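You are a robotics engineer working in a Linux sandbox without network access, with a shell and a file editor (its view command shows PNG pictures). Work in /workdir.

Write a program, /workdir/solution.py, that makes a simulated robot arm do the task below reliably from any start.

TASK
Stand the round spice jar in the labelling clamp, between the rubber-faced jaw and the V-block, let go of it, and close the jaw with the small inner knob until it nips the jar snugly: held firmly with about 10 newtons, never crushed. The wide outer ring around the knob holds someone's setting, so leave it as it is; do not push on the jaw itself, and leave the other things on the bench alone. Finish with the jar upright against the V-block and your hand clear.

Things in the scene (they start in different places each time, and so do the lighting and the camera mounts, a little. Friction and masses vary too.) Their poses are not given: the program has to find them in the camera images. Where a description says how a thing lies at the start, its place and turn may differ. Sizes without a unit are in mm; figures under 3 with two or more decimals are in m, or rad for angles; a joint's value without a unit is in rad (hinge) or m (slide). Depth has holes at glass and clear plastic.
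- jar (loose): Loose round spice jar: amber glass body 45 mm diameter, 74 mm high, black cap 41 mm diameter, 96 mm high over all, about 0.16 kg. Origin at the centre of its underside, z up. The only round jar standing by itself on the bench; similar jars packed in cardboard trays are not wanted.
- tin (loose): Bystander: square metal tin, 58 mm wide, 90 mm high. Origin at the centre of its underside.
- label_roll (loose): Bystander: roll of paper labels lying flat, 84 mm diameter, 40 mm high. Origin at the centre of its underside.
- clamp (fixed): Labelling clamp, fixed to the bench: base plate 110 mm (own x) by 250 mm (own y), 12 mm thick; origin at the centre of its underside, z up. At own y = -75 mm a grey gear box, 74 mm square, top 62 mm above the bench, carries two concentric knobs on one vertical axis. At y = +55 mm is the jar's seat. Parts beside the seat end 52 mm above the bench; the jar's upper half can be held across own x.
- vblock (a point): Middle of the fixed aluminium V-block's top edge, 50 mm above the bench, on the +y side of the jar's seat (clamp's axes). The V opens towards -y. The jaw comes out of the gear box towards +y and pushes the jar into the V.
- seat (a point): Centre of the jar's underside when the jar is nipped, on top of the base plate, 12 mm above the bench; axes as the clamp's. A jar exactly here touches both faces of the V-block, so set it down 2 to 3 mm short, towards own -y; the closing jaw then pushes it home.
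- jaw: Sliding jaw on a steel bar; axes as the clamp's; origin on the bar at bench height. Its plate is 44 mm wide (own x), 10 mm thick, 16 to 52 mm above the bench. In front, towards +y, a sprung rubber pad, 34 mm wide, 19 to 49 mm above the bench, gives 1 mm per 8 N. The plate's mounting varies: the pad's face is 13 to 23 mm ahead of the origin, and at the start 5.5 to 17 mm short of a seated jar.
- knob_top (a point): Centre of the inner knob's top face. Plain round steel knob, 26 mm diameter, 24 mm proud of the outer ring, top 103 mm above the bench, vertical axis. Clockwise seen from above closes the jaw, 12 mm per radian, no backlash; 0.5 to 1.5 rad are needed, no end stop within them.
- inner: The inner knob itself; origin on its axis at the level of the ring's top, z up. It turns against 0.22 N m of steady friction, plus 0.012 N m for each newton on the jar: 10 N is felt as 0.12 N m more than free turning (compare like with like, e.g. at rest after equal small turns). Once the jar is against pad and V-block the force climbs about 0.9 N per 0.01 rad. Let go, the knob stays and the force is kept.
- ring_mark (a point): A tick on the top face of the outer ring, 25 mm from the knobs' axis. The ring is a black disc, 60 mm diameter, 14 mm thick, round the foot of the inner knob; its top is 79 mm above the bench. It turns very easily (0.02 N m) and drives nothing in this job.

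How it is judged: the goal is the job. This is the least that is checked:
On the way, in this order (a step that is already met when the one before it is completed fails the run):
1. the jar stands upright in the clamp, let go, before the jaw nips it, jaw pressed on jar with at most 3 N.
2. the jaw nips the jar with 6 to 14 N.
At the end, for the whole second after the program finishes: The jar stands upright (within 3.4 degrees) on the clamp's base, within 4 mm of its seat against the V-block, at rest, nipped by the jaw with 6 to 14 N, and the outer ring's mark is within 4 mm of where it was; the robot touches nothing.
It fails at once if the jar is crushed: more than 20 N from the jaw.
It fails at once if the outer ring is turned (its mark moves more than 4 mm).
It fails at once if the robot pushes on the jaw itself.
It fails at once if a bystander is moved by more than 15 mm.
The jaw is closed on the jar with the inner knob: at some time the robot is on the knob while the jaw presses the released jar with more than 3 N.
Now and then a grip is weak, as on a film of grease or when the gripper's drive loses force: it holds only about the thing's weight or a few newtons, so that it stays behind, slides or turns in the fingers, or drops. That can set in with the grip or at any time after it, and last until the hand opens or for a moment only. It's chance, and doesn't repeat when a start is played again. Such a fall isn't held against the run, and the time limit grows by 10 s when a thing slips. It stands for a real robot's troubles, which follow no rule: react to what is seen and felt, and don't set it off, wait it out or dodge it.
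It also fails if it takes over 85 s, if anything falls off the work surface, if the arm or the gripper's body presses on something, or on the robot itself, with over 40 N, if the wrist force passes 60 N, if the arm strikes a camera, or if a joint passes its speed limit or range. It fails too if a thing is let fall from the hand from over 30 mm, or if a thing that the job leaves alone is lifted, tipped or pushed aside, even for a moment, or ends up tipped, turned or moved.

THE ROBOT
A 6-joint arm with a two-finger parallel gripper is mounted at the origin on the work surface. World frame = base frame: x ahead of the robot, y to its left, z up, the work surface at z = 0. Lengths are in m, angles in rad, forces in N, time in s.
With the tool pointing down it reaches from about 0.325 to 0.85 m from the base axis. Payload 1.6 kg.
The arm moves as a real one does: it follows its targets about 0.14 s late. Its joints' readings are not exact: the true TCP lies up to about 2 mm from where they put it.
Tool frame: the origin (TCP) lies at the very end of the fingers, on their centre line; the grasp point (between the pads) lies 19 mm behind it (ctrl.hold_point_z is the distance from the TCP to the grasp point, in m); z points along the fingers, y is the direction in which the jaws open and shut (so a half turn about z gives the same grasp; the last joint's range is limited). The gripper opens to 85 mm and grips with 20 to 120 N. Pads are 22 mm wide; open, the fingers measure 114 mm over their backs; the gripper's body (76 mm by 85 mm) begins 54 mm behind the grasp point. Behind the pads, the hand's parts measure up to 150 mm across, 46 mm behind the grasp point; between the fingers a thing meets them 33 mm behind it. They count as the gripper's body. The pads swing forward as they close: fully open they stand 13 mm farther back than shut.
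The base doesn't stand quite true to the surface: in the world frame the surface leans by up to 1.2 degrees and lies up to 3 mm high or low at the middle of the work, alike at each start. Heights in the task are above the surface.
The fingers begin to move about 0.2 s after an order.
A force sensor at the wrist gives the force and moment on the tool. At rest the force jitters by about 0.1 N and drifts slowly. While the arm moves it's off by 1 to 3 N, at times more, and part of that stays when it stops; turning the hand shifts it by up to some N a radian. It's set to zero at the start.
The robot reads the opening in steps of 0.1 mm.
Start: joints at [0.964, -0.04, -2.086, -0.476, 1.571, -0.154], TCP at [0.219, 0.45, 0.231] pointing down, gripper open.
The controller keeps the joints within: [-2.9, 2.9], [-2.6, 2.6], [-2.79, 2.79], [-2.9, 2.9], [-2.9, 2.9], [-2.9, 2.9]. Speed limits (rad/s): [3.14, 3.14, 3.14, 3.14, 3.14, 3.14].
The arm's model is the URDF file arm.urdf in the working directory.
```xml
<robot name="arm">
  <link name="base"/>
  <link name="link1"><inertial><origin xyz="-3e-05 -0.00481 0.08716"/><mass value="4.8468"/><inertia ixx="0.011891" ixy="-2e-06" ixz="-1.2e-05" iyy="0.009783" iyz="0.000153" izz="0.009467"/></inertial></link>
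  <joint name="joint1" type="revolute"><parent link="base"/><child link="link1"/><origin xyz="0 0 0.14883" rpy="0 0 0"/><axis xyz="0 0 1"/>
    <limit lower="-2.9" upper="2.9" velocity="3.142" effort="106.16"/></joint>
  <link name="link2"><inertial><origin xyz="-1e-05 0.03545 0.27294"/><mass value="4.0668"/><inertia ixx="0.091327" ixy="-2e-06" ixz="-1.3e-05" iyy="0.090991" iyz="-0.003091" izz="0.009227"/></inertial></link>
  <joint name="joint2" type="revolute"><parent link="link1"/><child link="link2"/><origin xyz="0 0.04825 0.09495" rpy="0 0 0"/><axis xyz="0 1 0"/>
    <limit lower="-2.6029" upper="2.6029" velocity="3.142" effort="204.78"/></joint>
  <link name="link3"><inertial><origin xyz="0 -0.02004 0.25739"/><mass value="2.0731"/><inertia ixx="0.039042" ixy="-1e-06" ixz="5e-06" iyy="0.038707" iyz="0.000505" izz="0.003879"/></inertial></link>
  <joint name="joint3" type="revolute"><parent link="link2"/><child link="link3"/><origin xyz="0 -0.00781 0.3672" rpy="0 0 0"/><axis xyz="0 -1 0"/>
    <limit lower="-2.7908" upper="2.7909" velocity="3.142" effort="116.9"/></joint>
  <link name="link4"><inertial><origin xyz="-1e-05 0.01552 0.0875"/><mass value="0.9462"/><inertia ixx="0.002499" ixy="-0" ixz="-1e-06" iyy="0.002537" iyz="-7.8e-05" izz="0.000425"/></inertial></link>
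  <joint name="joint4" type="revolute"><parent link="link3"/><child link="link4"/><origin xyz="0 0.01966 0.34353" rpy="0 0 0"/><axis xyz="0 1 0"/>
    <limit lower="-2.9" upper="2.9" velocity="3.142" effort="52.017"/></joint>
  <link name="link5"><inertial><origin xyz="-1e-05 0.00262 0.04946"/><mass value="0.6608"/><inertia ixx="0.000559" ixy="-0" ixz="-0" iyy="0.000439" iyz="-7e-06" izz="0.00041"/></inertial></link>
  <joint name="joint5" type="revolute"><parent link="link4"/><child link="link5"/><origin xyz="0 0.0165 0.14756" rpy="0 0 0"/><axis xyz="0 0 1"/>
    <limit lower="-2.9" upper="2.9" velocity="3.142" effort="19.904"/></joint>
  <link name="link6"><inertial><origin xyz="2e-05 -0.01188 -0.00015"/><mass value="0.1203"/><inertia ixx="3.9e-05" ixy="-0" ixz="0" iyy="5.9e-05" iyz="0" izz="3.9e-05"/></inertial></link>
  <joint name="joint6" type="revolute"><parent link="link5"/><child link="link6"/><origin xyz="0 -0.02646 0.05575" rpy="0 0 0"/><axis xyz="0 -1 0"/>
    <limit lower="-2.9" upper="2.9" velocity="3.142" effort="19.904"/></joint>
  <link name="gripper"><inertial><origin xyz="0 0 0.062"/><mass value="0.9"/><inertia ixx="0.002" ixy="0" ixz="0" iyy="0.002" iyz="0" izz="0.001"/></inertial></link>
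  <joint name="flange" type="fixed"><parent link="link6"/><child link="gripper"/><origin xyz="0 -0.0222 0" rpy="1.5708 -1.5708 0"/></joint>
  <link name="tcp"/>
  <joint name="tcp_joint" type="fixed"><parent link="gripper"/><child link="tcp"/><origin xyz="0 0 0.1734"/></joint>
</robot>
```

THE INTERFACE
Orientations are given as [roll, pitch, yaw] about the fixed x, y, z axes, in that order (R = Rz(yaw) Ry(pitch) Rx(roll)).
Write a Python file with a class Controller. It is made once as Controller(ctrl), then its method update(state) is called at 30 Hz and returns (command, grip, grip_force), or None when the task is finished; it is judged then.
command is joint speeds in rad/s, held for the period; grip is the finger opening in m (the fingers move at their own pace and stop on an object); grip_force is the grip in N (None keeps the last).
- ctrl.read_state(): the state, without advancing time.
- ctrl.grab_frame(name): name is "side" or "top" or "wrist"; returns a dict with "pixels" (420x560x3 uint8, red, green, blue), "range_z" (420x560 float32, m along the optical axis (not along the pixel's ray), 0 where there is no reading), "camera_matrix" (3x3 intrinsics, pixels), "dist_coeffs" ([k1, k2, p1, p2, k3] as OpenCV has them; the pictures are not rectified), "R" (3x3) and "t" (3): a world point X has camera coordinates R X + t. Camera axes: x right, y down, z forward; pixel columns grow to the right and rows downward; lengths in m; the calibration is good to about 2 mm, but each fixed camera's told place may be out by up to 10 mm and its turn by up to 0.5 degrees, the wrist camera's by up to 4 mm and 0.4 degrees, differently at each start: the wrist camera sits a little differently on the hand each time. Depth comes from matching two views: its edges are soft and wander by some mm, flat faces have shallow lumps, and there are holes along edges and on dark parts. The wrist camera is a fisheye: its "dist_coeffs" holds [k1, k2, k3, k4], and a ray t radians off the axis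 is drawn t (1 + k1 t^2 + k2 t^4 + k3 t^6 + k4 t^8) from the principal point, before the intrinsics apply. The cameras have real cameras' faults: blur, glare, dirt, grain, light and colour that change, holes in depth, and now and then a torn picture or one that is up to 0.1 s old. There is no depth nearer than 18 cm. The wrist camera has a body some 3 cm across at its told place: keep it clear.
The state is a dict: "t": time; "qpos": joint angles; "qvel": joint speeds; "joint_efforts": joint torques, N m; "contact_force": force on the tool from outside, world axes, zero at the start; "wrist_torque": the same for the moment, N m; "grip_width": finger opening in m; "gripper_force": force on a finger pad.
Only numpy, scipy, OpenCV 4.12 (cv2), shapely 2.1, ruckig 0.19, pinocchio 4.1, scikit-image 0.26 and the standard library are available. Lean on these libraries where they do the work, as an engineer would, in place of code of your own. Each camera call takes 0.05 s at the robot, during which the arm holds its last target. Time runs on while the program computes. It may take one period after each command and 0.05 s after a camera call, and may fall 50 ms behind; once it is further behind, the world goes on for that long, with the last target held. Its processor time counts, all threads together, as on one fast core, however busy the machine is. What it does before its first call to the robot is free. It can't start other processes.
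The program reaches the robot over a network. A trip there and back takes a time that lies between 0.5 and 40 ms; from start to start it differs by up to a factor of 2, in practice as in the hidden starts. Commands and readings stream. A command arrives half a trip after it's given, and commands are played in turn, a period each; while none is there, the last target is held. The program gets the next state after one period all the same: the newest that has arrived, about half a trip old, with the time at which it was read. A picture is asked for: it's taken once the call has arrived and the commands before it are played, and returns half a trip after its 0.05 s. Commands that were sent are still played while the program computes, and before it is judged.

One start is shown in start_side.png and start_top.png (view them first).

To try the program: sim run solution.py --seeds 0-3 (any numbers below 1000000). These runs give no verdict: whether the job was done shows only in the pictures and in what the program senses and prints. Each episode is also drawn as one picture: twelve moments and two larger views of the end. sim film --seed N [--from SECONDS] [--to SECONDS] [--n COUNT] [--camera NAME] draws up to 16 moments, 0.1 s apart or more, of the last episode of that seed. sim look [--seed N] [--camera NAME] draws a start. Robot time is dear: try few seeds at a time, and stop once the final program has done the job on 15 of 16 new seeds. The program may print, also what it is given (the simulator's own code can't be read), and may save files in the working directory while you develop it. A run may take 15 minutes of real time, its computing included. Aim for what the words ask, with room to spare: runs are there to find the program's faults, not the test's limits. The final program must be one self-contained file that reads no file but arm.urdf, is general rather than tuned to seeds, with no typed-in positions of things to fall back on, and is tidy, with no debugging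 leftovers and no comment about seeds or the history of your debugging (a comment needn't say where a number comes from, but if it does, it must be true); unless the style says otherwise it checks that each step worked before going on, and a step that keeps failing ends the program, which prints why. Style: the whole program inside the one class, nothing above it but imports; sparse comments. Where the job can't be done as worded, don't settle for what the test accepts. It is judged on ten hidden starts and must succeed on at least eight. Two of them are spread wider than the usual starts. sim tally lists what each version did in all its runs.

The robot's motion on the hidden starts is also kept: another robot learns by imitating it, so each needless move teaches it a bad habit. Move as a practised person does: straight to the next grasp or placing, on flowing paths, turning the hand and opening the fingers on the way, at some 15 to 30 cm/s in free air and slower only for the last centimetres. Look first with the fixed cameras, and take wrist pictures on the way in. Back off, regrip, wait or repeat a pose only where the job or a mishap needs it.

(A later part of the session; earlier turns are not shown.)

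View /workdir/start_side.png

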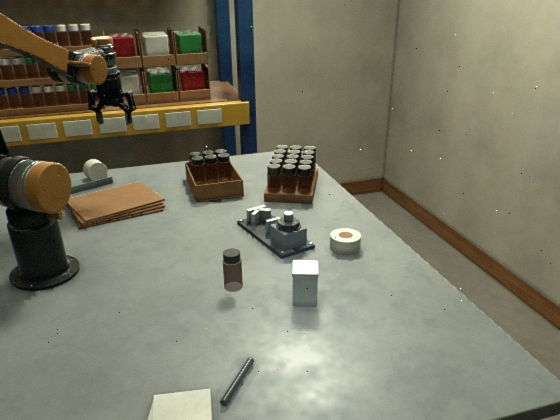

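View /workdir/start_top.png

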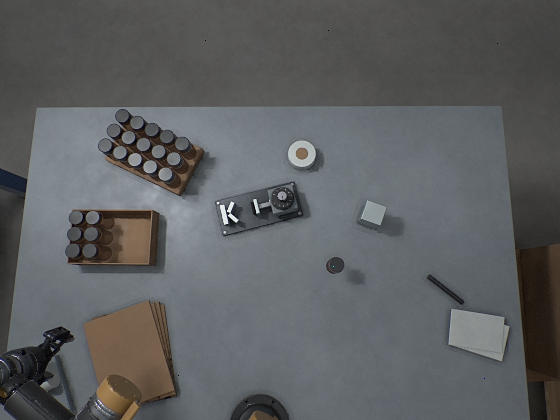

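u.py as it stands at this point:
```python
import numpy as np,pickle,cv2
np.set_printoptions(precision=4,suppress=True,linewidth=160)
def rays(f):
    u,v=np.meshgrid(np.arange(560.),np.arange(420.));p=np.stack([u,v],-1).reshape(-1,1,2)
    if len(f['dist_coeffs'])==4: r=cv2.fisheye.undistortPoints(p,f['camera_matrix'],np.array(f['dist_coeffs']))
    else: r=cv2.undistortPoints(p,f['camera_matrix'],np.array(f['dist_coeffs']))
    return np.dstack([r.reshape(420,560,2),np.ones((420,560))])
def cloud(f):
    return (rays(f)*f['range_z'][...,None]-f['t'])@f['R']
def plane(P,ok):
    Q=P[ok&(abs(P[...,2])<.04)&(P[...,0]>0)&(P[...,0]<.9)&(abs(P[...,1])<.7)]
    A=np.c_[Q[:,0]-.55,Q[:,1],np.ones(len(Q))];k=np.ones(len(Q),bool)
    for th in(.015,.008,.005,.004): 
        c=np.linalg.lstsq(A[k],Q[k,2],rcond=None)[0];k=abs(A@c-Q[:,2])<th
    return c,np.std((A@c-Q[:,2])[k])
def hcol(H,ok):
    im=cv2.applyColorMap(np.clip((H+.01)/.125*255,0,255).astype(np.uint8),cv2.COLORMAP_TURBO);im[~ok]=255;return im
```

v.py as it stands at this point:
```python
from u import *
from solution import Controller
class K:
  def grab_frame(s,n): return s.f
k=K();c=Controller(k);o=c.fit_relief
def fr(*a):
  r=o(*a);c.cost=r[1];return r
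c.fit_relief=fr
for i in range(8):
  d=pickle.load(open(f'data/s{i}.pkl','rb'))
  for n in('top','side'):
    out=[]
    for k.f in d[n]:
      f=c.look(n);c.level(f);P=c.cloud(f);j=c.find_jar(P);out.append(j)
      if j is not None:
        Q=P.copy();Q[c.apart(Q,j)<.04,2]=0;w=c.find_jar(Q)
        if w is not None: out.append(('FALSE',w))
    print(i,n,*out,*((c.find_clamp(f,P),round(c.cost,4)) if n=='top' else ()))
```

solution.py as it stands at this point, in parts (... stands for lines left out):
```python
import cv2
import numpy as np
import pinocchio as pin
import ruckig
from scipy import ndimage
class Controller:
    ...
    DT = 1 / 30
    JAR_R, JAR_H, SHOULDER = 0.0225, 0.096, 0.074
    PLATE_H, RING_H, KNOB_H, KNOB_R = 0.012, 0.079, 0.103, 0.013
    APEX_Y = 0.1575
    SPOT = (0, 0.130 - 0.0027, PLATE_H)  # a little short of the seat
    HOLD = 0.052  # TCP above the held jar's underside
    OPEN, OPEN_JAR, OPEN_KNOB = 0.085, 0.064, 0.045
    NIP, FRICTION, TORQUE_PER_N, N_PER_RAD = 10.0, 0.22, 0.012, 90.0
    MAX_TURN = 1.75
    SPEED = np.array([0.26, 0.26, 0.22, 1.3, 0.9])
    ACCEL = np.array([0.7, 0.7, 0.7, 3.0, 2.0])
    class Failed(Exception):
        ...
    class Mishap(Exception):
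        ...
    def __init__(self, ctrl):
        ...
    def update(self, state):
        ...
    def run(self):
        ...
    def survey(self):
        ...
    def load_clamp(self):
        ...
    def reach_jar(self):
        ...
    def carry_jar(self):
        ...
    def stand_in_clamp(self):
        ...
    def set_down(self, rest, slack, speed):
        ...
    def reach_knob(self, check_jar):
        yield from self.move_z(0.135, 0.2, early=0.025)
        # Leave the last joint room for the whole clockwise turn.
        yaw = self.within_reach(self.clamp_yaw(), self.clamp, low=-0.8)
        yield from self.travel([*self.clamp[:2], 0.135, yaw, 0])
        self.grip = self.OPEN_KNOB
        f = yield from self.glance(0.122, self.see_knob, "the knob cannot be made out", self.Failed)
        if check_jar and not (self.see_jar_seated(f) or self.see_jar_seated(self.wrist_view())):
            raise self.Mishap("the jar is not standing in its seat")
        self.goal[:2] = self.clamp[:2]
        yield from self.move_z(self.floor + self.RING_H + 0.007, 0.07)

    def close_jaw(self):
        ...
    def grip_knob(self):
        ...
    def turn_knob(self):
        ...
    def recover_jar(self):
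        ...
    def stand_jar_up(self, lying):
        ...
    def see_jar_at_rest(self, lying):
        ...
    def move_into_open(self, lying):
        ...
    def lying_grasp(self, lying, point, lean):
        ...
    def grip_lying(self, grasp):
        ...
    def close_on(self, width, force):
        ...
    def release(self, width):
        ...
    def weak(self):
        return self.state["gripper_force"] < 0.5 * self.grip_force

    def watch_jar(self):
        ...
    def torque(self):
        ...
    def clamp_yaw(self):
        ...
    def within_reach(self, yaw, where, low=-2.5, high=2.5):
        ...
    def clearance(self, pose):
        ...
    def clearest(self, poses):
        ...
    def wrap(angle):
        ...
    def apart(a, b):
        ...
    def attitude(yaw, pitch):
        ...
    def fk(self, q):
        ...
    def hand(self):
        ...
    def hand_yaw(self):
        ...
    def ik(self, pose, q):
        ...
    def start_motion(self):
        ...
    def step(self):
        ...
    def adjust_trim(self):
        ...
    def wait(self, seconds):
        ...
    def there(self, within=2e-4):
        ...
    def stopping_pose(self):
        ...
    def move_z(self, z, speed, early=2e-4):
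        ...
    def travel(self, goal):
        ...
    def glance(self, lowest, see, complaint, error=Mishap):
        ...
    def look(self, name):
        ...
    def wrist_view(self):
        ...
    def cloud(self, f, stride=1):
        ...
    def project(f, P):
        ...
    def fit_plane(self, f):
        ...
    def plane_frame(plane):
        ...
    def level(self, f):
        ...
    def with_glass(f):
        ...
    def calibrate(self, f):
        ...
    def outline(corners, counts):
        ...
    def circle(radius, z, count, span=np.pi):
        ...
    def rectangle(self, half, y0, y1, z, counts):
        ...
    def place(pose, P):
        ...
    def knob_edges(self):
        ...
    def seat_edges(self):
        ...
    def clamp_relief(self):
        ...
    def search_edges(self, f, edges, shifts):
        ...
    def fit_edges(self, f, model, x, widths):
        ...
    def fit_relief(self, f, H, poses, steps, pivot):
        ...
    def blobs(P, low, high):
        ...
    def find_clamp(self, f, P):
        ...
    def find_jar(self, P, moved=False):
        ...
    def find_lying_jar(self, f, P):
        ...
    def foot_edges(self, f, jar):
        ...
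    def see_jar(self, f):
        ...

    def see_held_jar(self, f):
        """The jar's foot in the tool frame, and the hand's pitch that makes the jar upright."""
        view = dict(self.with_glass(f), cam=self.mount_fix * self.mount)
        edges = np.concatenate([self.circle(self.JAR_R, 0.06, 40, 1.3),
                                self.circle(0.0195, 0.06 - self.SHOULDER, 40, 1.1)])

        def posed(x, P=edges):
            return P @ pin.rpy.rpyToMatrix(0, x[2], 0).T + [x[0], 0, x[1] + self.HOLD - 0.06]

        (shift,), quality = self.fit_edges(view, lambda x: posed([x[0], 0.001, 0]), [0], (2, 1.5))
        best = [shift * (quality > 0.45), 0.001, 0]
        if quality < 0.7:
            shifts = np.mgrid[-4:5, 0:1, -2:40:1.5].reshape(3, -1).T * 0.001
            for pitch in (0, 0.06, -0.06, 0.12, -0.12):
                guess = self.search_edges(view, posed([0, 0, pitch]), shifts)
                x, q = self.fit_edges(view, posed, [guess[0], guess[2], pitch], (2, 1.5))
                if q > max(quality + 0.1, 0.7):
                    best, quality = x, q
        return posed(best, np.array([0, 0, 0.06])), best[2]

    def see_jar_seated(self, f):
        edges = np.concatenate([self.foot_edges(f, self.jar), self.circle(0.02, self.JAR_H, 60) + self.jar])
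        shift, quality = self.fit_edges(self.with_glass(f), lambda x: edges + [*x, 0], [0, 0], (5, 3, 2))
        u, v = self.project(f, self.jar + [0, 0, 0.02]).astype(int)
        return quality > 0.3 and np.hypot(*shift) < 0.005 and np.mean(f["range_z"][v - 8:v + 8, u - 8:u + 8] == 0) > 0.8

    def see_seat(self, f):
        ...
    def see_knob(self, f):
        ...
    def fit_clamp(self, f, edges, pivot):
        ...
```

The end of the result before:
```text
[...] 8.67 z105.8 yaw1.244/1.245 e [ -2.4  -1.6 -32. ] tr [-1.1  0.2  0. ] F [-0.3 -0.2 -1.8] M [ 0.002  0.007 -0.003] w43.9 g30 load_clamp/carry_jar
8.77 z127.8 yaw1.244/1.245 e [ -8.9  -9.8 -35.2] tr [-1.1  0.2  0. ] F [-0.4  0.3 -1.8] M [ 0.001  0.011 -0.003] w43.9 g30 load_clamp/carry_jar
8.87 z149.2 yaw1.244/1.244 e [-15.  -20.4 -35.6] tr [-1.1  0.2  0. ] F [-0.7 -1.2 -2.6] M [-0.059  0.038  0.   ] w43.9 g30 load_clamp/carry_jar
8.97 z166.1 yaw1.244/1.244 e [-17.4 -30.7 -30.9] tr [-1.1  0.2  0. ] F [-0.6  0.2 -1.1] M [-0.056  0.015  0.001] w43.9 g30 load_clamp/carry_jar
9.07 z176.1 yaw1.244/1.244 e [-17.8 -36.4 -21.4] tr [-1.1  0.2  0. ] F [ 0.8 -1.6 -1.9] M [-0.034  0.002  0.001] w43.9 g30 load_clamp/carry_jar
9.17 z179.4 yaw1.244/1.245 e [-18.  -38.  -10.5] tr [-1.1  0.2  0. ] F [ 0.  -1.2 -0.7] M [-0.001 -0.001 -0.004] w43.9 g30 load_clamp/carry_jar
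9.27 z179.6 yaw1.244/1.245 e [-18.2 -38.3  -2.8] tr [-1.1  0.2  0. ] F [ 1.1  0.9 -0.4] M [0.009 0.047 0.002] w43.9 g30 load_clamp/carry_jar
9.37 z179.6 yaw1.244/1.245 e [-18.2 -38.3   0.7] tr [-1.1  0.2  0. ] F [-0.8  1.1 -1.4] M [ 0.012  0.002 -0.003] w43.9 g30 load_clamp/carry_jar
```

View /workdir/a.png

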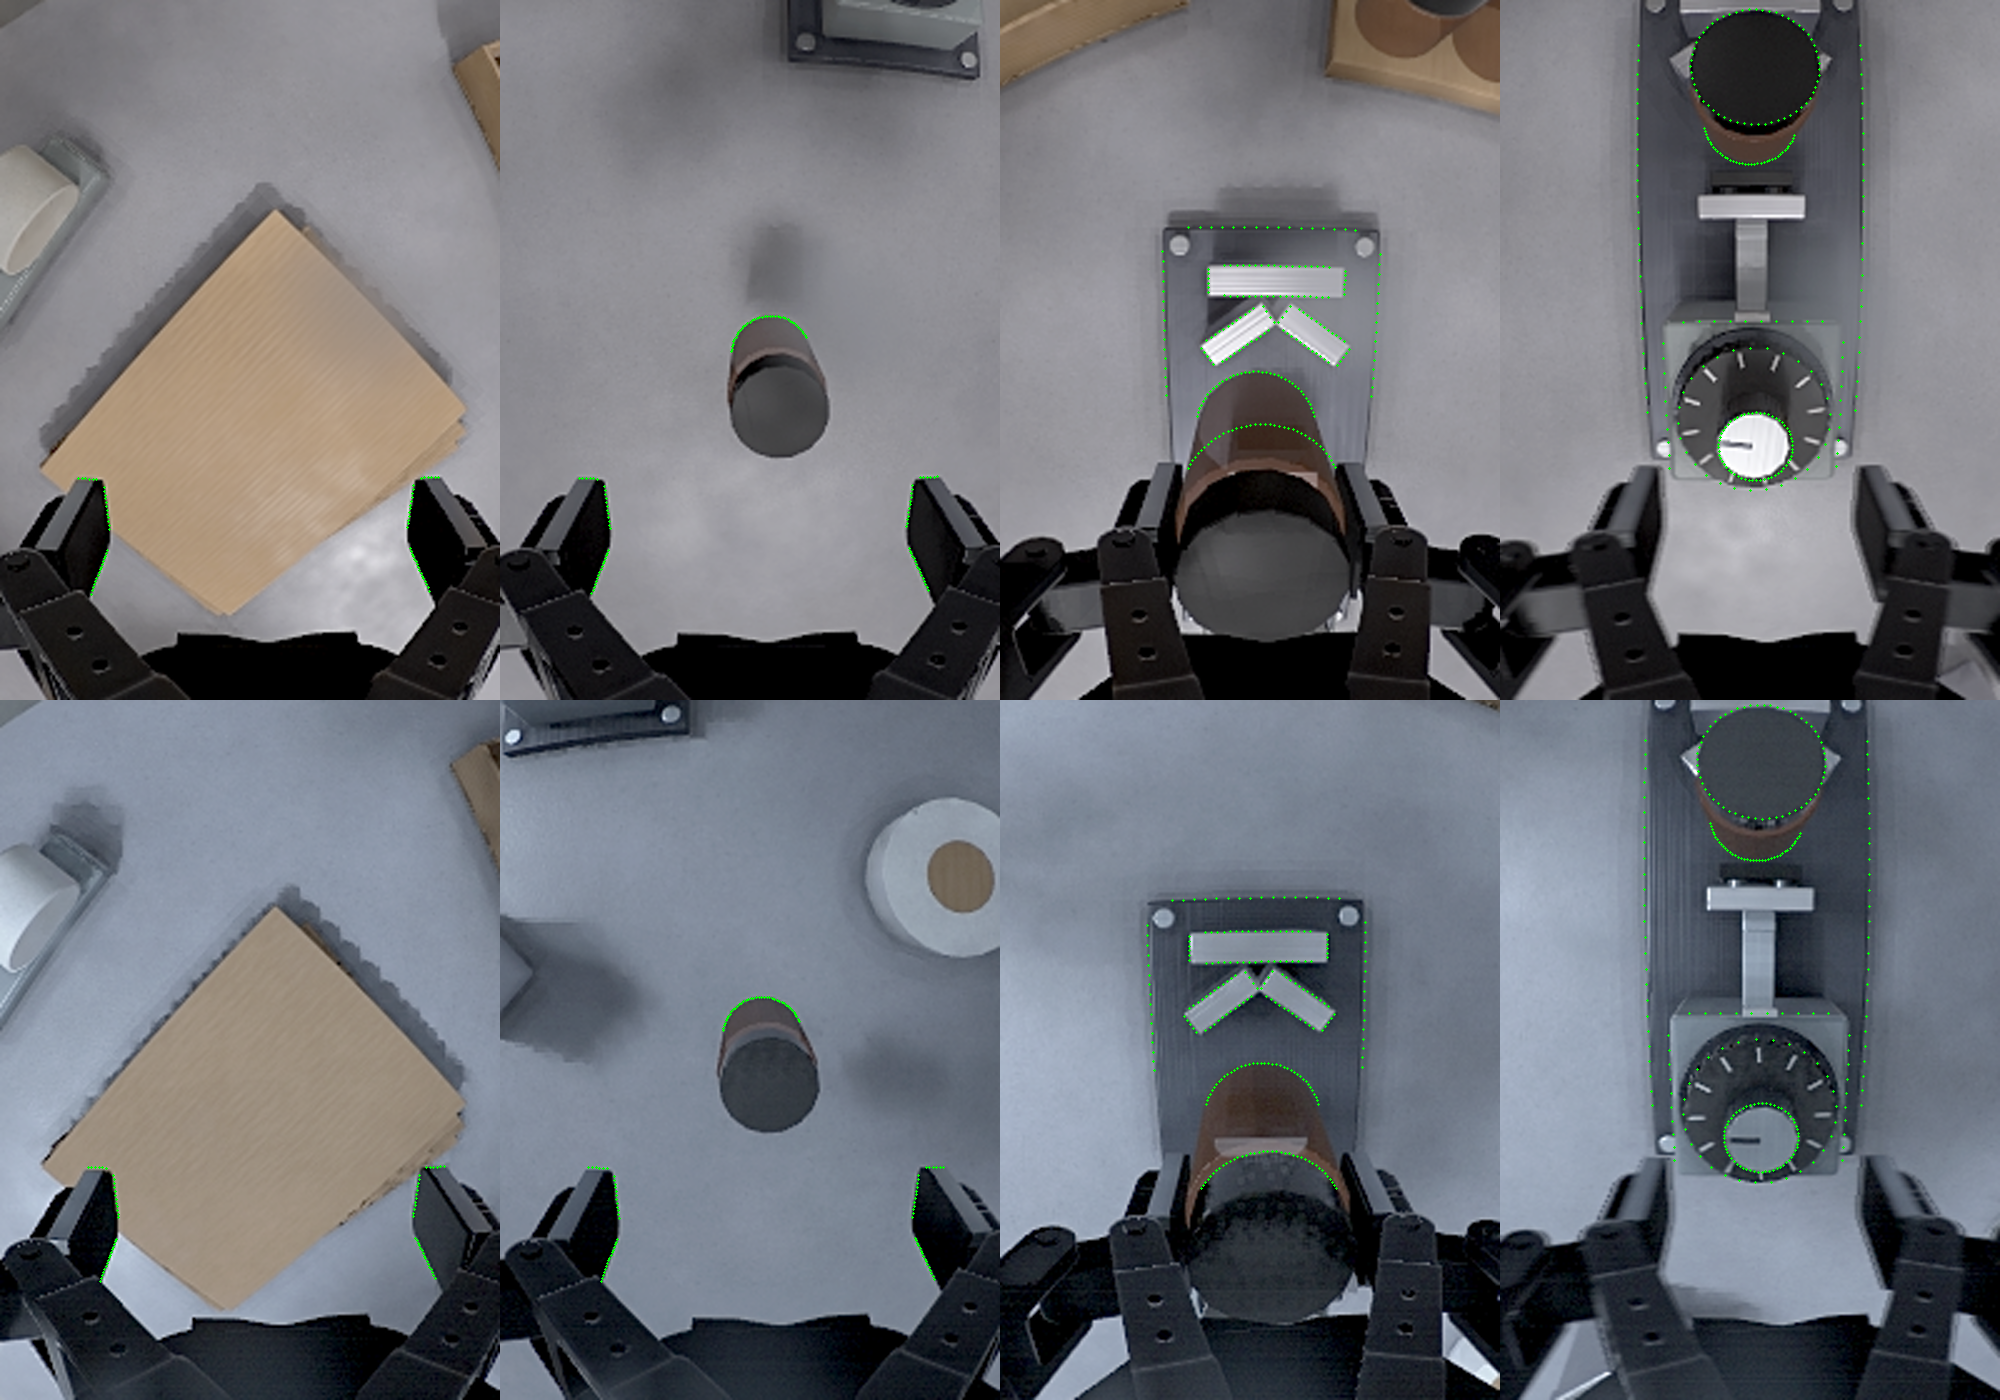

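```bash
cd /workdir; cat > th.py <<'E'
from u import *
import sys
for s in sys.argv[1:]:
  L=pickle.load(open(f'data/run{s}.pkl','rb'));G=L['log']
  D=[g for g in G if 'stand_in_clamp/set_down' in g[4] or 'stand_in_clamp/release' in g[4]];F=np.array([g[0]['contact_force'][2] for g in D]);i=np.argmax(F-np.median(F)>2.5)
  kz=[g for g in G if g[4].startswith('close_jaw')][0][1][2];floor=kz-.086
  print(s,'jar length below TCP at touch %.1f'%((D[i][2][2,3]-floor-.012)*1e3),[(f[3][0]*1e3).round(1) for f in L['fits'] if f[1] in('see_held_jar',)][:2],'mount',(L['mount'].inverse().translation*1e3).round(1),[round(f[3][1],2) for f in L['fits'] if f[1]=='calibrate'],'min grip',min(g[0]['gripper_force'] for g in G if g[4].endswith('carry_jar') or 'clamp/set_down' in g[4]))
E
python3 th.py $(seq 100 107) 2
```

```text
100 jar length below TCP at touch 53.1 [array([-0.1])] mount [  76.8   -4.6 -141.8] [np.float64(1.0), np.float64(1.0)] min grip 29.633086323738098
101 jar length below TCP at touch 53.5 [array([-0.5])] mount [  76.1   -4.8 -140.6] [np.float64(1.0), np.float64(0.97)] min grip 29.779553711414337
102 jar length below TCP at touch 58.5 [array([1.2])] mount [  73.1   -4.4 -145.8] [np.float64(0.99), np.float64(0.99)] min grip 15.023498833179474
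103 jar length below TCP at touch 52.6 [array([0.9])] mount [  76.7   -6.8 -141.8] [np.float64(0.25), np.float64(1.0), np.float64(1.0)] min grip 29.46525514125824
104 jar length below TCP at touch 52.3 [array([0.3]), array([-0.3, -4.1, -1.7])] mount [  76.    -4.2 -141.1] [np.float64(1.0), np.float64(1.0)] min grip 14.14022371172905
105 jar length below TCP at touch 52.5 [array([-0.4])] mount [  73.7   -8.3 -141.3] [np.float64(0.32), np.float64(0.96), np.float64(0.96)] min grip 29.797801673412323
106 jar length below TCP at touch 53.3 [array([-1.1])] mount [  74.    -4.8 -140.8] [np.float64(1.0), np.float64(1.0)] min grip 29.37372386455536
107 jar length below TCP at touch 53.2 [array([-1.])] mount [  74.    -5.4 -143.8] [np.float64(0.9), np.float64(0.91), np.float64(0.96)] min grip 29.071615040302277
2 jar length below TCP at touch 52.6 [array([-0.3])] mount [  78.    -5.2 -142.4] [np.float64(1.0), np.float64(1.0)] min grip 29.002079665660858
```

```bash
cd /workdir; cat > edit.py <<'E'
s=open('solution.py').read()
def between(a,b,new):
    global s
    i=s.index(a);j=s.index(b,i) if b else len(s);s=s[:i]+new+s[j:]
def rep(a,b):
    global s
    assert s.count(a)==1,(a,s.count(a));s=s.replace(a,b)
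between("        def posed(","        return posed(best",'''        def posed(x, P=edges):
            return P @ pin.rpy.rpyToMatrix(0, x[2], 0).T + [x[0], 0, x[1] + self.HOLD + 0.001 - 0.06]

        (shift,), quality = self.fit_edges(view, lambda x: posed([x[0], 0, 0]), [0], (3.5, 2, 1.5))
        best = [shift * (quality > 0.45), 0, 0]
        if quality < 0.7 or shift > 0.0005:
            shifts = np.mgrid[-3:4, 0:1, 0:40:1.5].reshape(3, -1).T * 0.001
            for pitch in (0, 0.06, -0.06, 0.12, -0.12):
                guess = self.search_edges(view, posed([0, 0, pitch]), shifts)
                x, q = self.fit_edges(view, lambda x: posed([*x, pitch]), guess[::2], (2, 1.5))
                if x[1] > 0.003 and q > max(quality + abs(pitch) - 0.02, 0.7):
                    best, quality = [*x, pitch], q
                if quality > 0.85:
                    break
''')
rep("< 0.5 * self.grip_force","< 0.75 * self.grip_force")
rep("        self.goal[:2] = self.clamp[:2]\n","""        # The wrist has some play outwards but is stiff inwards, so err towards the base.
        self.goal[:2] = self.clamp[:2] * (1 - 0.0007 / np.hypot(*self.clamp[:2]))
""")
open('solution.py','w').write(s)
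E
python3 edit.py; cat > v.py <<'E'
from u import *
from solution import *
c=Controller(None)
for s in [0,1,2,3,4,7,*range(100,108)]:
  L=pickle.load(open(f'data/run{s}.pkl','rb'));i=[f[0] for f in L['fits'] if f[1]=='see_held_jar'][-1];c.mount=L['mount']
  r=c.see_held_jar(L['fr'][i][0]);print(s,r[0]*1e3,r[1])
E
python3 v.py; cat solution.py; awk 'length>120' solution.py
```

```text
0 [-0.0137  0.     53.    ] 0
1 [ 0.3278  0.     53.    ] 0
2 [-0.338  0.    53.   ] 0
3 [-0.9595  0.     53.    ] 0
4 [ 0.137  0.    53.   ] 0
7 [ 0.4746  0.     53.    ] 0
100 [-0.1014  0.     53.    ] 0
101 [-0.4758  0.     53.    ] 0
102 [-0.3287  0.     57.3065] 0
103 [ 0.8458  0.     53.    ] 0
104 [-2.512  0.    53.   ] 0
105 [-0.447  0.    53.   ] 0
106 [-1.1259  0.     53.    ] 0
107 [-0.9991  0.     53.    ] 0
import cv2
import numpy as np
import pinocchio as pin
import ruckig
from scipy import ndimage


class Controller:
    """Stands the jar in the clamp and nips it by feel.

    Everything is in the bench frame (z = 0 on the surface). A hand pose is x, y, z, yaw, pitch.
    The clamp's pose is x, y, yaw, with its origin moved to the knobs' axis.
    """

    DT = 1 / 30
    JAR_R, JAR_H, SHOULDER = 0.0225, 0.096, 0.074
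    PLATE_H, RING_H, KNOB_H, KNOB_R = 0.012, 0.079, 0.103, 0.013
    APEX_Y = 0.1575
    SPOT = (0, 0.130 - 0.0027, PLATE_H)  # a little short of the seat
    HOLD = 0.052  # TCP above the held jar's underside
    OPEN, OPEN_JAR, OPEN_KNOB = 0.085, 0.064, 0.045
    NIP, FRICTION, TORQUE_PER_N, N_PER_RAD = 10.0, 0.22, 0.012, 90.0
    MAX_TURN = 1.75
    SPEED = np.array([0.26, 0.26, 0.22, 1.3, 0.9])
    ACCEL = np.array([0.7, 0.7, 0.7, 3.0, 2.0])

    class Failed(Exception):
        pass

    class Mishap(Exception):
        pass

    def __init__(self, ctrl):
        cv2.setNumThreads(1)
        self.ctrl = ctrl
        self.model = pin.buildModelFromUrdf("arm.urdf")
        self.data = self.model.createData()
        self.tcp = self.model.getFrameId("tcp")
        self.bench = pin.SE3.Identity()
        self.mount_fix, self.mount_quality = pin.SE3.Identity(), 0.0
        self.rays = {}
        self.planners = [(axes, ruckig.Ruckig(len(axes))) for axes in ([0, 1, 3, 4], [2])]
        self.grip, self.grip_force = self.OPEN, 28.0
        self.hang = 0.0
        self.job = self.run()

    def update(self, state):
        self.state = state
        try:
            next(self.job)
        except StopIteration:
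            return None
        except self.Failed as why:
            print("Giving up:", why)
            return None
        return self.step(), self.grip, self.grip_force

    # The job

    def run(self):
        self.survey()
        yield from self.load_clamp()
        yield from self.close_jaw()
        yield from self.move_z(self.KNOB_H + 0.06, 0.2)

    def survey(self):
        views = [self.look(name) for name in ("top", "side", "wrist")]
        planes = np.array([self.fit_plane(f) for f in views])
        top, _, wrist = views
        tilt = np.average(planes[:, :2], 0, [1, 1, 2])
        under = wrist["cam"].inverse().translation[:2]
        self.bench = self.plane_frame([*tilt, planes[2] @ [*under, 1] - tilt @ under])
        for f in views:
            f["cam"] = f["cam"] * self.bench
        self.start_motion()
        self.home = self.pose.copy()
        self.mount = wrist["cam"] * self.hand()
        lean = wrist["cam"].rotation @ np.cross([*(planes[2, :2] - tilt), 0], [0, 0, 1])
        self.mount_fix = pin.SE3(pin.exp3(-lean), np.zeros(3))
        self.calibrate(wrist)
        for _ in range(5):
            self.level(top)
            P = self.cloud(top)
            self.clamp, self.jar = self.find_clamp(top, P), self.find_jar(P)
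            if self.jar is None:
                side = self.look("side")
                self.level(side)
                self.jar = self.find_jar(self.cloud(side))
            if self.clamp is not None and self.jar is not None:
                P = P[::2, ::2].reshape(-1, 3)
                P = P[(P[:, 2] > 0.01) & (P[:, 2] < 0.14)]
                self.things = P[self.apart(P, self.jar) > 0.04]
                return
            top = self.look("top")
        raise self.Failed("cannot find the " + ("clamp" if self.clamp is None else "jar"))

    def load_clamp(self):
        for attempt in range(4):
            try:
                if attempt:
                    yield from self.recover_jar()
                seated = self.apart(self.jar, self.place(self.clamp, self.SPOT)) < 0.005 and self.jar[2] < 0.02
                if not seated:
                    yield from self.reach_jar()
                    yield from self.carry_jar()
                    yield from self.stand_in_clamp()
                yield from self.reach_knob(check_jar=not seated)
                return
            except self.Mishap as why:
                print("Mishap:", why)
        raise self.Failed("the jar could not be stood in the clamp")

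    def reach_jar(self):
        x, y, z = self.jar
        grasps = [[x, y, z + self.HOLD, self.within_reach(self.clamp_yaw() + turn, self.jar), 0]
                  for turn in (0, -0.4, 0.4, -0.8, 0.8, -1.2, -1.6)]
        yield from self.travel([x, y, z + 0.16, self.clearest(grasps)[3], 0])
        yield from self.glance(z + 0.14, self.see_jar, "the jar is not where it was expected")
        self.goal[:2], self.grip = self.jar[:2], self.OPEN_JAR
        yield from self.move_z(self.floor + self.jar[2] + self.HOLD, 0.12, early=0.004)

    def carry_jar(self):
        for _ in range(4):
            if (yield from self.close_on(2 * self.JAR_R, 28.0)):
                self.hang = self.HOLD
                for _ in self.travel([*self.place(self.clamp, self.SPOT)[:2], 0.14, self.clamp_yaw(), 0]):
                    self.watch_jar()
                    if self.weak() or self.state["grip_width"] < 0.042:
                        self.hang = self.HOLD + 0.025
                        stop = self.stopping_pose()
                        if self.apart(self.things, stop).min() > 0.06 or self.apart(stop, self.jar) < 0.005:
                            break
                    yield
                else:
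                    return
                print("The jar is slipping: setting it down")
                self.goal = stop
                rest = self.floor + self.HOLD + self.jar[2] * (self.apart(stop, self.jar) < 0.005)
                yield from self.set_down(rest, 0.035, 0.022)
                self.jar = np.r_[stop[:2], rest - self.floor - self.HOLD]
            print("Gripping the jar again")
            yield from self.release(self.OPEN_JAR)
            yield from self.move_z(self.floor + self.jar[2] + self.HOLD, 0.08)
        raise self.Mishap("no firm grip on the jar")

    def stand_in_clamp(self):
        f = yield from self.glance(0.128, self.see_seat, "the V-block cannot be made out", self.Failed)
        self.watch_jar()
        foot, pitch = self.see_held_jar(f)
        yaw = self.clamp_yaw()
        x, y, rest = self.place(self.clamp, self.SPOT) + [0, 0, self.floor] - self.attitude(yaw, pitch) @ foot
        self.goal, self.vmax[2] = np.array([x, y, rest + 0.046, yaw, pitch]), 0.05
        yield from self.wait(0.1)
        while self.still < 5 or self.pose[2] > rest + 0.052:
            self.watch_jar()
            yield
        if not (yield from self.set_down(rest, 0.06, 0.04)):
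            yield from self.travel([*self.jar[:2], self.jar[2] + 0.11, yaw, pitch])
            yield from self.set_down(rest - self.PLATE_H + self.jar[2], 0.035, 0.022)
            raise self.Mishap("the jar would not go down into the clamp")
        self.jar = self.place(self.clamp, self.SPOT)
        yield from self.release(self.OPEN_JAR)

    def set_down(self, rest, slack, speed):
        """Lower the jar until it is felt to stand; tell whether that was near the expected height."""
        self.goal[2] = rest - 0.004
        forces = []
        while not self.there():
            self.watch_jar()
            above = self.pose[2] - rest
            self.vmax[2] = 0.12 if above > slack + 0.01 else speed if above > 0.006 else 0.008
            if self.vel[2] < 0:
                forces.append(self.state["contact_force"][2])
            if len(forces) > 4 and forces[-1] - np.median(forces) > (5.0 if above > 0.003 else 2.5):
                self.goal[2], self.vmax[2] = self.hand().translation[2], 0.08
                break
            yield
        while not self.there(0.001):
            yield
        return self.goal[2] < rest + 0.022

    def reach_knob(self, check_jar):
        yield from self.move_z(0.135, 0.2, early=0.025)
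        # Leave the last joint room for the whole clockwise turn.
        yaw = self.within_reach(self.clamp_yaw(), self.clamp, low=-0.8)
        yield from self.travel([*self.clamp[:2], 0.135, yaw, 0])
        self.grip = self.OPEN_KNOB
        f = yield from self.glance(0.122, self.see_knob, "the knob cannot be made out", self.Failed)
        if check_jar and not (self.see_jar_seated(f) or self.see_jar_seated(self.wrist_view())):
            raise self.Mishap("the jar is not standing in its seat")
        # The wrist has some play outwards but is stiff inwards, so err towards the base.
        self.goal[:2] = self.clamp[:2] * (1 - 0.0007 / np.hypot(*self.clamp[:2]))
        yield from self.move_z(self.floor + self.RING_H + 0.007, 0.07)

    def close_jaw(self):
        self.free_torques, self.nip, self.turned = [], 0.0, 0.0
        for _ in range(5):
            nipped = (yield from self.grip_knob()) and (yield from self.turn_knob())
            yield from self.release(self.OPEN_KNOB)
            self.zero = None
            if nipped:
                print(f"Jar nipped with about {self.nip:.1f} N after {self.turned:.2f} rad")
                return
            if self.turned > self.MAX_TURN:
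                break
            print("The knob is slipping: gripping it again")
            self.goal[3] = self.within_reach(self.pose[3], self.clamp, low=-0.8 - self.turned)
            while not self.there():
                yield
        yield from self.move_z(self.KNOB_H + 0.06, 0.2)
        raise self.Failed("the jaw does not meet the jar" if self.turned > self.MAX_TURN else "the knob keeps slipping")

    def grip_knob(self):
        """Close lightly, let the stiff arm centre itself on the knob, and only then squeeze."""
        loads = []
        for _ in range(6):
            yield
            loads.append([*self.state["contact_force"], self.torque()])
        self.zero = np.mean(loads, 0)
        if not (yield from self.close_on(2 * self.KNOB_R, 20.0)):
            return False
        for _ in range(30):
            if np.linalg.norm(self.state["contact_force"] - self.zero[:3]) < 12:
                break
            yield
        return (yield from self.close_on(2 * self.KNOB_R, 70.0))

    def turn_knob(self):
        """Turn without a break, so that the torque is always compared with that of free turning."""
        start, before, torques, gained = self.hand_yaw(), self.turned, [], 0.0
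        while not self.weak() and self.turned <= self.MAX_TURN:
            turned = start - self.hand_yaw()
            torques.append(self.torque() - self.zero[3])
            torque = np.mean(torques[-4:])
            if torque > 0.7 * self.FRICTION:
                self.turned = before + turned
            elif turned > 0.08:
                break
            if turned > 0.06 and (self.nip < 2.5 or self.turned < 0.3):
                self.free_torques.append(torques[-1])
            if len(self.free_torques) > 4:
                nip = (torque - np.median(self.free_torques[-60:])) / self.TORQUE_PER_N
                if nip > self.nip or (abs(nip) < 1.5 and turned - gained > 0.06):
                    self.nip, gained = nip, turned
                if nip > self.NIP - 0.3:
                    self.goal[3] = self.pose[3]
                    return True
                if self.nip > 4 and turned - gained > 0.12:
                    break
            # Never aim beyond the turn that would bring the force to the wanted nip.
            lead = max((self.NIP - self.nip) / self.N_PER_RAD, 0.008)
            self.goal[3] = min(self.hand_yaw() - lead, self.pose[3])
            self.vmax[3] = 0.35 if self.turned < 0.25 else 0.22 if self.nip < 2.5 else 0.08
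            yield
        self.goal[3] = self.hand_yaw()
        return False

    # Getting the jar back

    def recover_jar(self):
        self.goal = self.stopping_pose()
        yield from self.release(self.OPEN_JAR)
        yield from self.move_z(0.19, 0.2, early=0.06)
        self.grip = self.OPEN
        for vantage in ([*self.jar[:2], 0.19, self.pose[3], 0], self.home):
            yield from self.travel(vantage)
            for name in ("wrist", "top", "wrist", "top"):
                yield from self.wait(0.3)
                f = self.look(name)
                self.level(f)
                P = self.cloud(f)
                jar = self.find_jar(P, moved=True)
                if jar is not None:
                    self.jar = jar
                    return
                lying = self.find_lying_jar(f, P)
                if lying is not None:
                    yield from self.stand_jar_up(lying)
                    return
        raise self.Failed("the jar was dropped and is nowhere it can be picked up from")

    def stand_jar_up(self, lying):
        """Grip the fallen jar with the hand leaning 45 degrees one way, then lean it the other way."""
        print("The jar has fallen over: standing it up")
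        for last_try in (False, True):
            lying = yield from self.see_jar_at_rest(lying)
            grasp = self.lying_grasp(lying, [0.026, 0, 0.027], np.pi / 4)
            foot = self.attitude(*grasp[3:]).T @ (self.place(lying, [-0.037, 0, self.floor + self.JAR_R]) - grasp[:3])
            stand = self.clearest([[*([*lying[:2], self.floor] - self.attitude(yaw, -grasp[4]) @ foot), yaw, -grasp[4]]
                                   for yaw in grasp[3] + np.array([0, 0.5, -0.5, 1, -1, 1.6, -1.6, 2.3, -2.3])])
            if min(self.clearance(grasp), self.clearance(stand)) > 0.01:
                break
            if last_try:
                raise self.Failed("there is no room to stand the fallen jar up")
            lying = yield from self.move_into_open(lying)
        yield from self.grip_lying(grasp)
        yield from self.move_z(0.14, 0.2, early=0.06)
        self.goal = np.r_[stand[:2], 0.14, stand[3:]]
        while not self.there(0.02):
            self.watch_jar()
            yield
        yield from self.set_down(stand[2], 0.01, 0.02)
        yield from self.release(self.OPEN_JAR)
        yield from self.move_z(0.16, 0.2, early=0.03)
        self.grip = self.OPEN

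    def see_jar_at_rest(self, lying):
        for _ in range(8):
            self.jar = np.r_[lying[:2], 0]
            yield from self.travel([*lying[:2], 0.18, self.pose[3], 0])
            yield from self.wait(0.4)
            f = self.wrist_view()
            lying = self.find_lying_jar(f, self.cloud(f))
            if lying is None:
                break
            if self.apart(lying, self.jar) < 0.004:
                return lying
        raise self.Mishap("the fallen jar has rolled on")

    def move_into_open(self, lying):
        grasp = self.lying_grasp(lying, [0, 0, 0.025], 0.0)
        spots = lying[:2] + np.mgrid[-8:9, -8:9].reshape(2, -1).T * 0.03
< truncated lines 337-571 >
...r(f["range_z"], 3)
        return f

    def wrist_view(self):
        f = self.look("wrist")
        self.level(f)
        return f

    def cloud(self, f, stride=1):
        z = f["range_z"][::stride, ::stride]
        P = self.rays[f["name"]][::stride, ::stride] * np.where(z > 0, z, np.nan)[..., None]
        return ((P.reshape(-1, 3) - f["cam"].translation) @ f["cam"].rotation).reshape(P.shape)

    @staticmethod
    def project(f, P):
        C = P.reshape(-1, 3) @ f["cam"].rotation.T + f["cam"].translation
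        K, D = np.asarray(f["camera_matrix"]), f["dist_coeffs"]
        r = np.hypot(C[:, 0], C[:, 1]) + 1e-12
        if f["name"] == "wrist":
            t = np.arctan2(r, C[:, 2])
            scale = t * np.polyval([*D[::-1], 1], t * t) / r
        else:
            scale = np.polyval([D[4], D[1], D[0], 1], (r / C[:, 2]) ** 2) / C[:, 2]
        return (C[:, :2] * scale[:, None] * np.diag(K)[:2] + K[:2, 2]).reshape(*P.shape[:-1], 2)

    def fit_plane(self, f):
        P = self.cloud(f, 5).reshape(-1, 3)
        P = P[(np.abs(P[:, 2]) < 0.04) & (P[:, 0] > 0) & (np.hypot(P[:, 0], P[:, 1]) < 0.9)]
        if len(P) < 300:
            raise self.Failed(f"the {f['name']} camera does not see the bench")
        A, keep = np.c_[P[:, :2], np.ones(len(P))], np.ones(len(P), bool)
        for band in (0.015, 0.008, 0.005, 0.004, 0.004):
            plane = np.linalg.lstsq(A[keep], P[keep, 2], rcond=None)[0]
            keep = np.abs(A @ plane - P[:, 2]) < band
        return plane

    @staticmethod
    def plane_frame(plane):
        return pin.SE3(pin.exp3(np.array([plane[1], -plane[0], 0.0])), np.array([0, 0, plane[2]]))

    def level(self, f):
        """Put the bench at z = 0 in this view; the wrist camera also gives its height under the hand."""
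        plane = self.fit_plane(f)
        if f["name"] == "wrist":
            self.floor = plane @ [*self.pose[:2], 1]
            plane = [0, 0, self.floor]
        f["cam"] = f["cam"] * self.plane_frame(plane)

    @staticmethod
    def with_glass(f):
        """The view with its depth holes as a fourth colour: they outline glass in any light."""
        return dict(f, pixels=np.dstack([f["pixels"], np.uint8(f["range_z"] == 0) * 40]))

    def calibrate(self, f):
        """Find where the wrist camera really sits from the outline of the fully open pads."""
        y = self.state["grip_width"] / 2
        pad = np.concatenate([
            self.outline([[0.009, y, -0.013], [-0.009, y, -0.013]], [12]),
            self.outline([[-0.011, y, -0.015], [-0.011, y, -0.041]], [16]),
            self.outline([[0.0092, y + 0.001, -0.013], [0.0092, y + 0.008, -0.013]], [6])])
        pads = np.concatenate([pad, pad * [1, -1, 1]])
        view = dict(f, cam=self.mount_fix * self.mount)
        shift, quality = self.fit_edges(view, lambda x: pads + x, np.zeros(3), (2, 2))
        if quality < 0.9:
            guess = self.search_edges(view, pads, np.mgrid[-6:7, -6:7, -6:7:2].reshape(3, -1).T * 0.001)
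            shift, quality = self.fit_edges(view, lambda x: pads + x, guess, (2, 2))
        if quality < max(0.6, self.mount_quality - 0.1):
            return
        fix = pin.SE3(np.eye(3), view["cam"].rotation @ shift)
        self.mount_fix, f["cam"] = fix * self.mount_fix, fix * f["cam"]
        self.mount_quality = quality

    # Shapes: an edge is a row of point pairs, each pair giving a place and a direction.

    @staticmethod
    def outline(corners, counts):
        corners = np.asarray(corners, float)
        sides = zip(corners, np.roll(corners, -1, 0), counts)
        return np.concatenate([a + (np.linspace(0.12, 0.88, n)[:, None, None] + [[0], [1e-3]]) * (b - a)
                               for a, b, n in sides])

    @staticmethod
    def circle(radius, z, count, span=np.pi):
        a = np.linspace(-span, span, count)[:, None] + [0, 1e-3]
        return np.stack([radius * np.cos(a), radius * np.sin(a), np.full_like(a, z)], -1)

    def rectangle(self, half, y0, y1, z, counts):
        return self.outline([[-half, y0, z], [half, y0, z], [half, y1, z], [-half, y1, z]], counts)

    @staticmethod
    def place(pose, P):
        pose, P = np.asarray(pose), np.asarray(P)
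        c, s = np.cos(pose[..., 2]), np.sin(pose[..., 2])
        x, y = pose[..., 0] + c * P[..., 0] - s * P[..., 1], pose[..., 1] + s * P[..., 0] + c * P[..., 1]
        return np.stack(np.broadcast_arrays(x, y, P[..., 2]), -1)

    def knob_edges(self):
        return np.concatenate([
            self.rectangle(0.055, -0.05, 0.2, self.PLATE_H, [0, 25, 0, 25]),
            self.rectangle(0.037, -0.037, 0.037, 0.062, [0, 10, 10, 10]),
            self.circle(0.03, self.RING_H, 30), self.circle(self.KNOB_R, self.KNOB_H, 60)])

    def seat_edges(self):
        arm = self.place([0, self.APEX_Y, np.radians(-35)],
                         self.rectangle(0.0165, 0, 0.0118, 0.05, [12, 5, 12, 4]) + [0.0165, 0, 0])
        return np.concatenate([
            self.rectangle(0.055, 0.1, 0.2, self.PLATE_H, [0, 16, 16, 16]),
            self.rectangle(0.0298, 0.1704, 0.1837, 0.05, [18, 6, 18, 6]), arm, arm * [-1, 1, 1]])

    def clamp_relief(self):
        x, y = np.mgrid[-0.063:0.064:0.007, -0.058:0.209:0.007].reshape(2, -1)
        z, r = np.zeros_like(x), np.hypot(x, y)
        a, b, _ = self.place([0, 0, np.radians(35)], np.c_[abs(x), y - self.APEX_Y, z]).T
        z[(abs(x) < 0.055) & (y > -0.05) & (y < 0.2)] = self.PLATE_H
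        z[(abs(x) < 0.037) & (abs(y) < 0.037)] = 0.062
        z[r < 0.03] = self.RING_H
        z[r < self.KNOB_R] = self.KNOB_H
        z[(abs(x) < 0.03) & (y > 0.17) & (y < 0.184) | (a > 0) & (a < 0.033) & (b > 0) & (b < 0.012)] = 0.05
        jaw = (abs(x) < 0.025) & (y > 0.037) & (y < 0.103)
        return np.c_[x, y, z][~jaw]

    # Finding things

    def search_edges(self, f, edges, shifts):
        image = cv2.GaussianBlur(f["pixels"].astype(np.float32), (0, 0), 1.0)
        uv = self.project(f, edges + shifts[:, None, None])
        along = uv[..., 1, :] - uv[..., 0, :]
        across = along[..., ::-1] * [1, -1] / np.linalg.norm(along, axis=-1, keepdims=True)
        a, b = (cv2.remap(image, np.float32(uv[..., 0, :] + k * across), None, cv2.INTER_LINEAR) for k in (-1, 1))
        return shifts[np.sqrt(np.linalg.norm(a - b, axis=-1)).sum(1).argmax()]

    def fit_edges(self, f, model, x, widths):
        """Move model(x) onto the picture's edges; return x and the share of points that agree."""
        image = cv2.GaussianBlur(f["pixels"].astype(np.float32), (0, 0), 0.8)
        x = np.array(x, float)
        for width in widths:
            uv = self.project(f, model(x))
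            along = uv[:, 1] - uv[:, 0]
            along /= np.linalg.norm(along, axis=1, keepdims=True)
            across = along[:, ::-1] * [1, -1]
            J = np.stack([((self.project(f, model(x + 1e-4 * e)[:, 0]) - uv[:, 0]) * across).sum(1) / 1e-4
                          for e in np.eye(len(x))], 1)
            s = np.arange(-width - 0.5, width + 0.6, 0.25)
            grid = uv[:, :1] + s[:, None] * across[:, None]
            line = sum(cv2.remap(image, np.float32(grid + k * along[:, None]), None, cv2.INTER_CUBIC)
                       for k in (-0.7, 0.7)) / 2
            edge, s = np.linalg.norm(line[:, 4:] - line[:, :-4], axis=2), s[2:-2]
            peak, at = edge.max(1), edge.argmax(1)
            crest = np.maximum(edge - 0.7 * peak[:, None], 0) * (np.abs(s - s[at, None]) <= 1) + 1e-12
            shift = crest @ s / crest.sum(1)
            weight = np.clip(peak / 8, 0, 1) ** 2 * (at > 0) * (at < len(s) - 1)
            dx = np.zeros(len(x))
            for scale in np.geomspace(width, 0.6, 8):
                w = weight / (1 + ((shift - J @ dx) / scale) ** 2) ** 2
                dx = np.linalg.solve(J.T @ (J * w[:, None]) + 1e-4 * np.diag((J * J).sum(0)), J.T @ (w * shift))
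            x += dx
        return x, np.mean((np.abs(shift - J @ dx) < 0.8) & (weight > 0.1))

    def fit_relief(self, f, H, poses, steps, pivot):
        relief = self.clamp_relief()
        for size in (*steps, 0):
            P = self.place(poses[:, None], relief)
            seen = cv2.remap(H, np.float32(self.project(f, P)), None, cv2.INTER_NEAREST, borderValue=np.nan)
            miss = np.minimum(np.abs(seen - P[..., 2]), 0.03)
            cost = (np.nansum(miss, 1) + 0.3) / (np.isfinite(miss).sum(1) + 10)
            best = poses[cost.argmin()]
            poses = best + np.mgrid[-2:3, -2:3, -1:2].reshape(3, -1).T * [size, size, 10 * size]
            poses[:, :2] -= (self.place(poses * [0, 0, 1], pivot) - self.place(best * [0, 0, 1], pivot))[:, :2]
        return best, cost.min()

    @staticmethod
    def blobs(P, low, high):
        reach = np.hypot(P[..., 0], P[..., 1])
        labels, _ = ndimage.label((P[..., 2] > low) & (P[..., 2] < high) & (reach > 0.25) & (reach < 0.95))
        found = (P[box][labels[box] == i + 1] for i, box in enumerate(ndimage.find_objects(labels)))
        return [b for b in found if len(b) >= 40]

    def find_clamp(self, f, P):
        knobs = [np.median(b[:, :2], 0) for b in self.blobs(P, 0.066, 0.115) if np.hypot(*b[:, :2].std(0)) < 0.04]
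        if not knobs:
            return None
        poses = np.array([[*c, a] for c in knobs for a in np.arange(-np.pi, np.pi, 0.15)])
        pose, cost = self.fit_relief(f, np.float32(P[..., 2]), poses, (0.005, 0.003, 0.0015), (0, 0.05, 0))
        return pose if cost < 0.0105 else None

    def find_jar(self, P, moved=False):
        """The standing jar's foot, from its cap: at first the one cap with nothing beside it,
        afterwards the one that is not among the other things."""
        flat, found = P[::2, ::2].reshape(-1, 3), []
        flat = flat[np.isfinite(flat[:, 2])]
        for blob in self.blobs(P, 0.08, 0.16):
            top = np.percentile(blob[:, 2], 70)
            cap = blob[blob[:, 2] > top - 0.008]
            centre, spread = cap.mean(0), np.hypot(*cap[:, :2].std(0))
            if not 0.0095 < spread < 0.0172 or not -0.01 < top - self.JAR_H < (0.058 if moved else 0.012):
                continue
            r = self.apart(flat, centre)
            around = flat[(r > 0.03) & (r < 0.065), 2]
            crowding = np.mean(around > (0.07 if moved else 0.025)) if len(around) > 15 else 1
            if crowding > 0.25 or moved and self.apart(self.things[self.things[:, 2] > 0.07], centre).min() < 0.025:
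                continue
            base = top - self.JAR_H if moved and top - self.JAR_H > 0.007 else 0.0
            found.append((crowding + 50 * abs(spread - 0.013), *centre[:2], base))
        return np.array(min(found)[1:]) if found else None

    def find_lying_jar(self, f, P):
        """Middle of the glass, which is a hole in the depth, and the heading from there to the cap."""
        eye = f["cam"].inverse()
        labels, _ = ndimage.label(cv2.morphologyEx(np.uint8(f["range_z"] == 0), cv2.MORPH_OPEN, np.ones((7, 7))))
        raised = P[(P[..., 2] > 0.028) & (P[..., 2] < 0.052)]
        for i, box in enumerate(ndimage.find_objects(labels)):
            rays = self.rays[f["name"]][box][labels[box] == i + 1]
            if not 150 < len(rays) < 6000:
                continue
            rays = rays @ eye.rotation.T
            glass = eye.translation + rays * (self.JAR_R - eye.translation[2]) / rays[:, 2:]
            centre, size, angle = cv2.minAreaRect(np.float32(glass[:, :2]))
            if not (0.06 < max(size) < 0.105 and 0.035 < min(size) < 0.07):
                continue
            if self.apart(self.things, np.array(centre)).min() < 0.015:
                continue
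            lying = np.r_[centre, np.radians(angle) + np.pi / 2 * (size[1] > size[0])]
            ends = [np.sum(self.apart(raised, self.place(lying, [x, 0, 0])) < 0.016) for x in (0.048, -0.048)]
            if max(ends) > 15:
                return lying + [0, 0, np.pi * np.argmax(ends)]
        return None

    def foot_edges(self, f, jar):
        facing = np.arctan2(*(f["cam"].inverse().translation - jar)[1::-1])
        return self.place([*jar[:2], facing], self.circle(self.JAR_R, jar[2], 40, 1.3))

    def see_jar(self, f):
        self.calibrate(f)
        self.level(f)
        jar = self.find_jar(self.cloud(f, 2), moved=True)
        if jar is None or self.apart(jar, self.jar) > 0.05 or not self.mount_quality:
            return False
        foot = self.foot_edges(f, jar)
        shift, quality = self.fit_edges(self.with_glass(f), lambda x: foot + [*x, 0], [0, 0], (6, 3, 2))
        self.jar = jar + [*shift, 0] if quality > 0.7 and np.hypot(*shift) < 0.012 else jar
        return True

    def see_held_jar(self, f):
        """The jar's foot in the tool frame, and the hand's pitch that makes the jar upright."""
        view = dict(self.with_glass(f), cam=self.mount_fix * self.mount)
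        edges = np.concatenate([self.circle(self.JAR_R, 0.06, 40, 1.3),
                                self.circle(0.0195, 0.06 - self.SHOULDER, 40, 1.1)])

        def posed(x, P=edges):
            return P @ pin.rpy.rpyToMatrix(0, x[2], 0).T + [x[0], 0, x[1] + self.HOLD + 0.001 - 0.06]

        (shift,), quality = self.fit_edges(view, lambda x: posed([x[0], 0, 0]), [0], (3.5, 2, 1.5))
        best = [shift * (quality > 0.45), 0, 0]
        if quality < 0.7 or shift > 0.0005:
            shifts = np.mgrid[-3:4, 0:1, 0:40:1.5].reshape(3, -1).T * 0.001
            for pitch in (0, 0.06, -0.06, 0.12, -0.12):
                guess = self.search_edges(view, posed([0, 0, pitch]), shifts)
                x, q = self.fit_edges(view, lambda x: posed([*x, pitch]), guess[::2], (2, 1.5))
                if x[1] > 0.003 and q > max(quality + abs(pitch) - 0.02, 0.7):
                    best, quality = [*x, pitch], q
                if quality > 0.85:
                    break
        return posed(best, np.array([0, 0, 0.06])), best[2]

    def see_jar_seated(self, f):
        edges = np.concatenate([self.foot_edges(f, self.jar), self.circle(0.02, self.JAR_H, 60) + self.jar])
        shift, quality = self.fit_edges(self.with_glass(f), lambda x: edges + [*x, 0], [0, 0], (5, 3, 2))
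        u, v = self.project(f, self.jar + [0, 0, 0.02]).astype(int)
        return quality > 0.3 and np.hypot(*shift) < 0.005 and np.mean(f["range_z"][v - 8:v + 8, u - 8:u + 8] == 0) > 0.8

    def see_seat(self, f):
        return self.fit_clamp(f, self.seat_edges(), self.SPOT)

    def see_knob(self, f):
        return self.fit_clamp(f, self.knob_edges(), (0, 0, 0))

    def fit_clamp(self, f, edges, pivot):
        self.level(f)
        heights = np.float32(self.cloud(f)[..., 2])
        pose, _ = self.fit_relief(f, heights, self.clamp[None], (0.008, 0.004, 0.0015), pivot)
        pose, quality = self.fit_edges(f, lambda x: self.place(x, edges), pose, (5, 3, 2))
        found = quality > (0.35 if self.apart(pose, self.clamp) < 0.003 else 0.55)
        if found:
            self.clamp = pose
        return found
```

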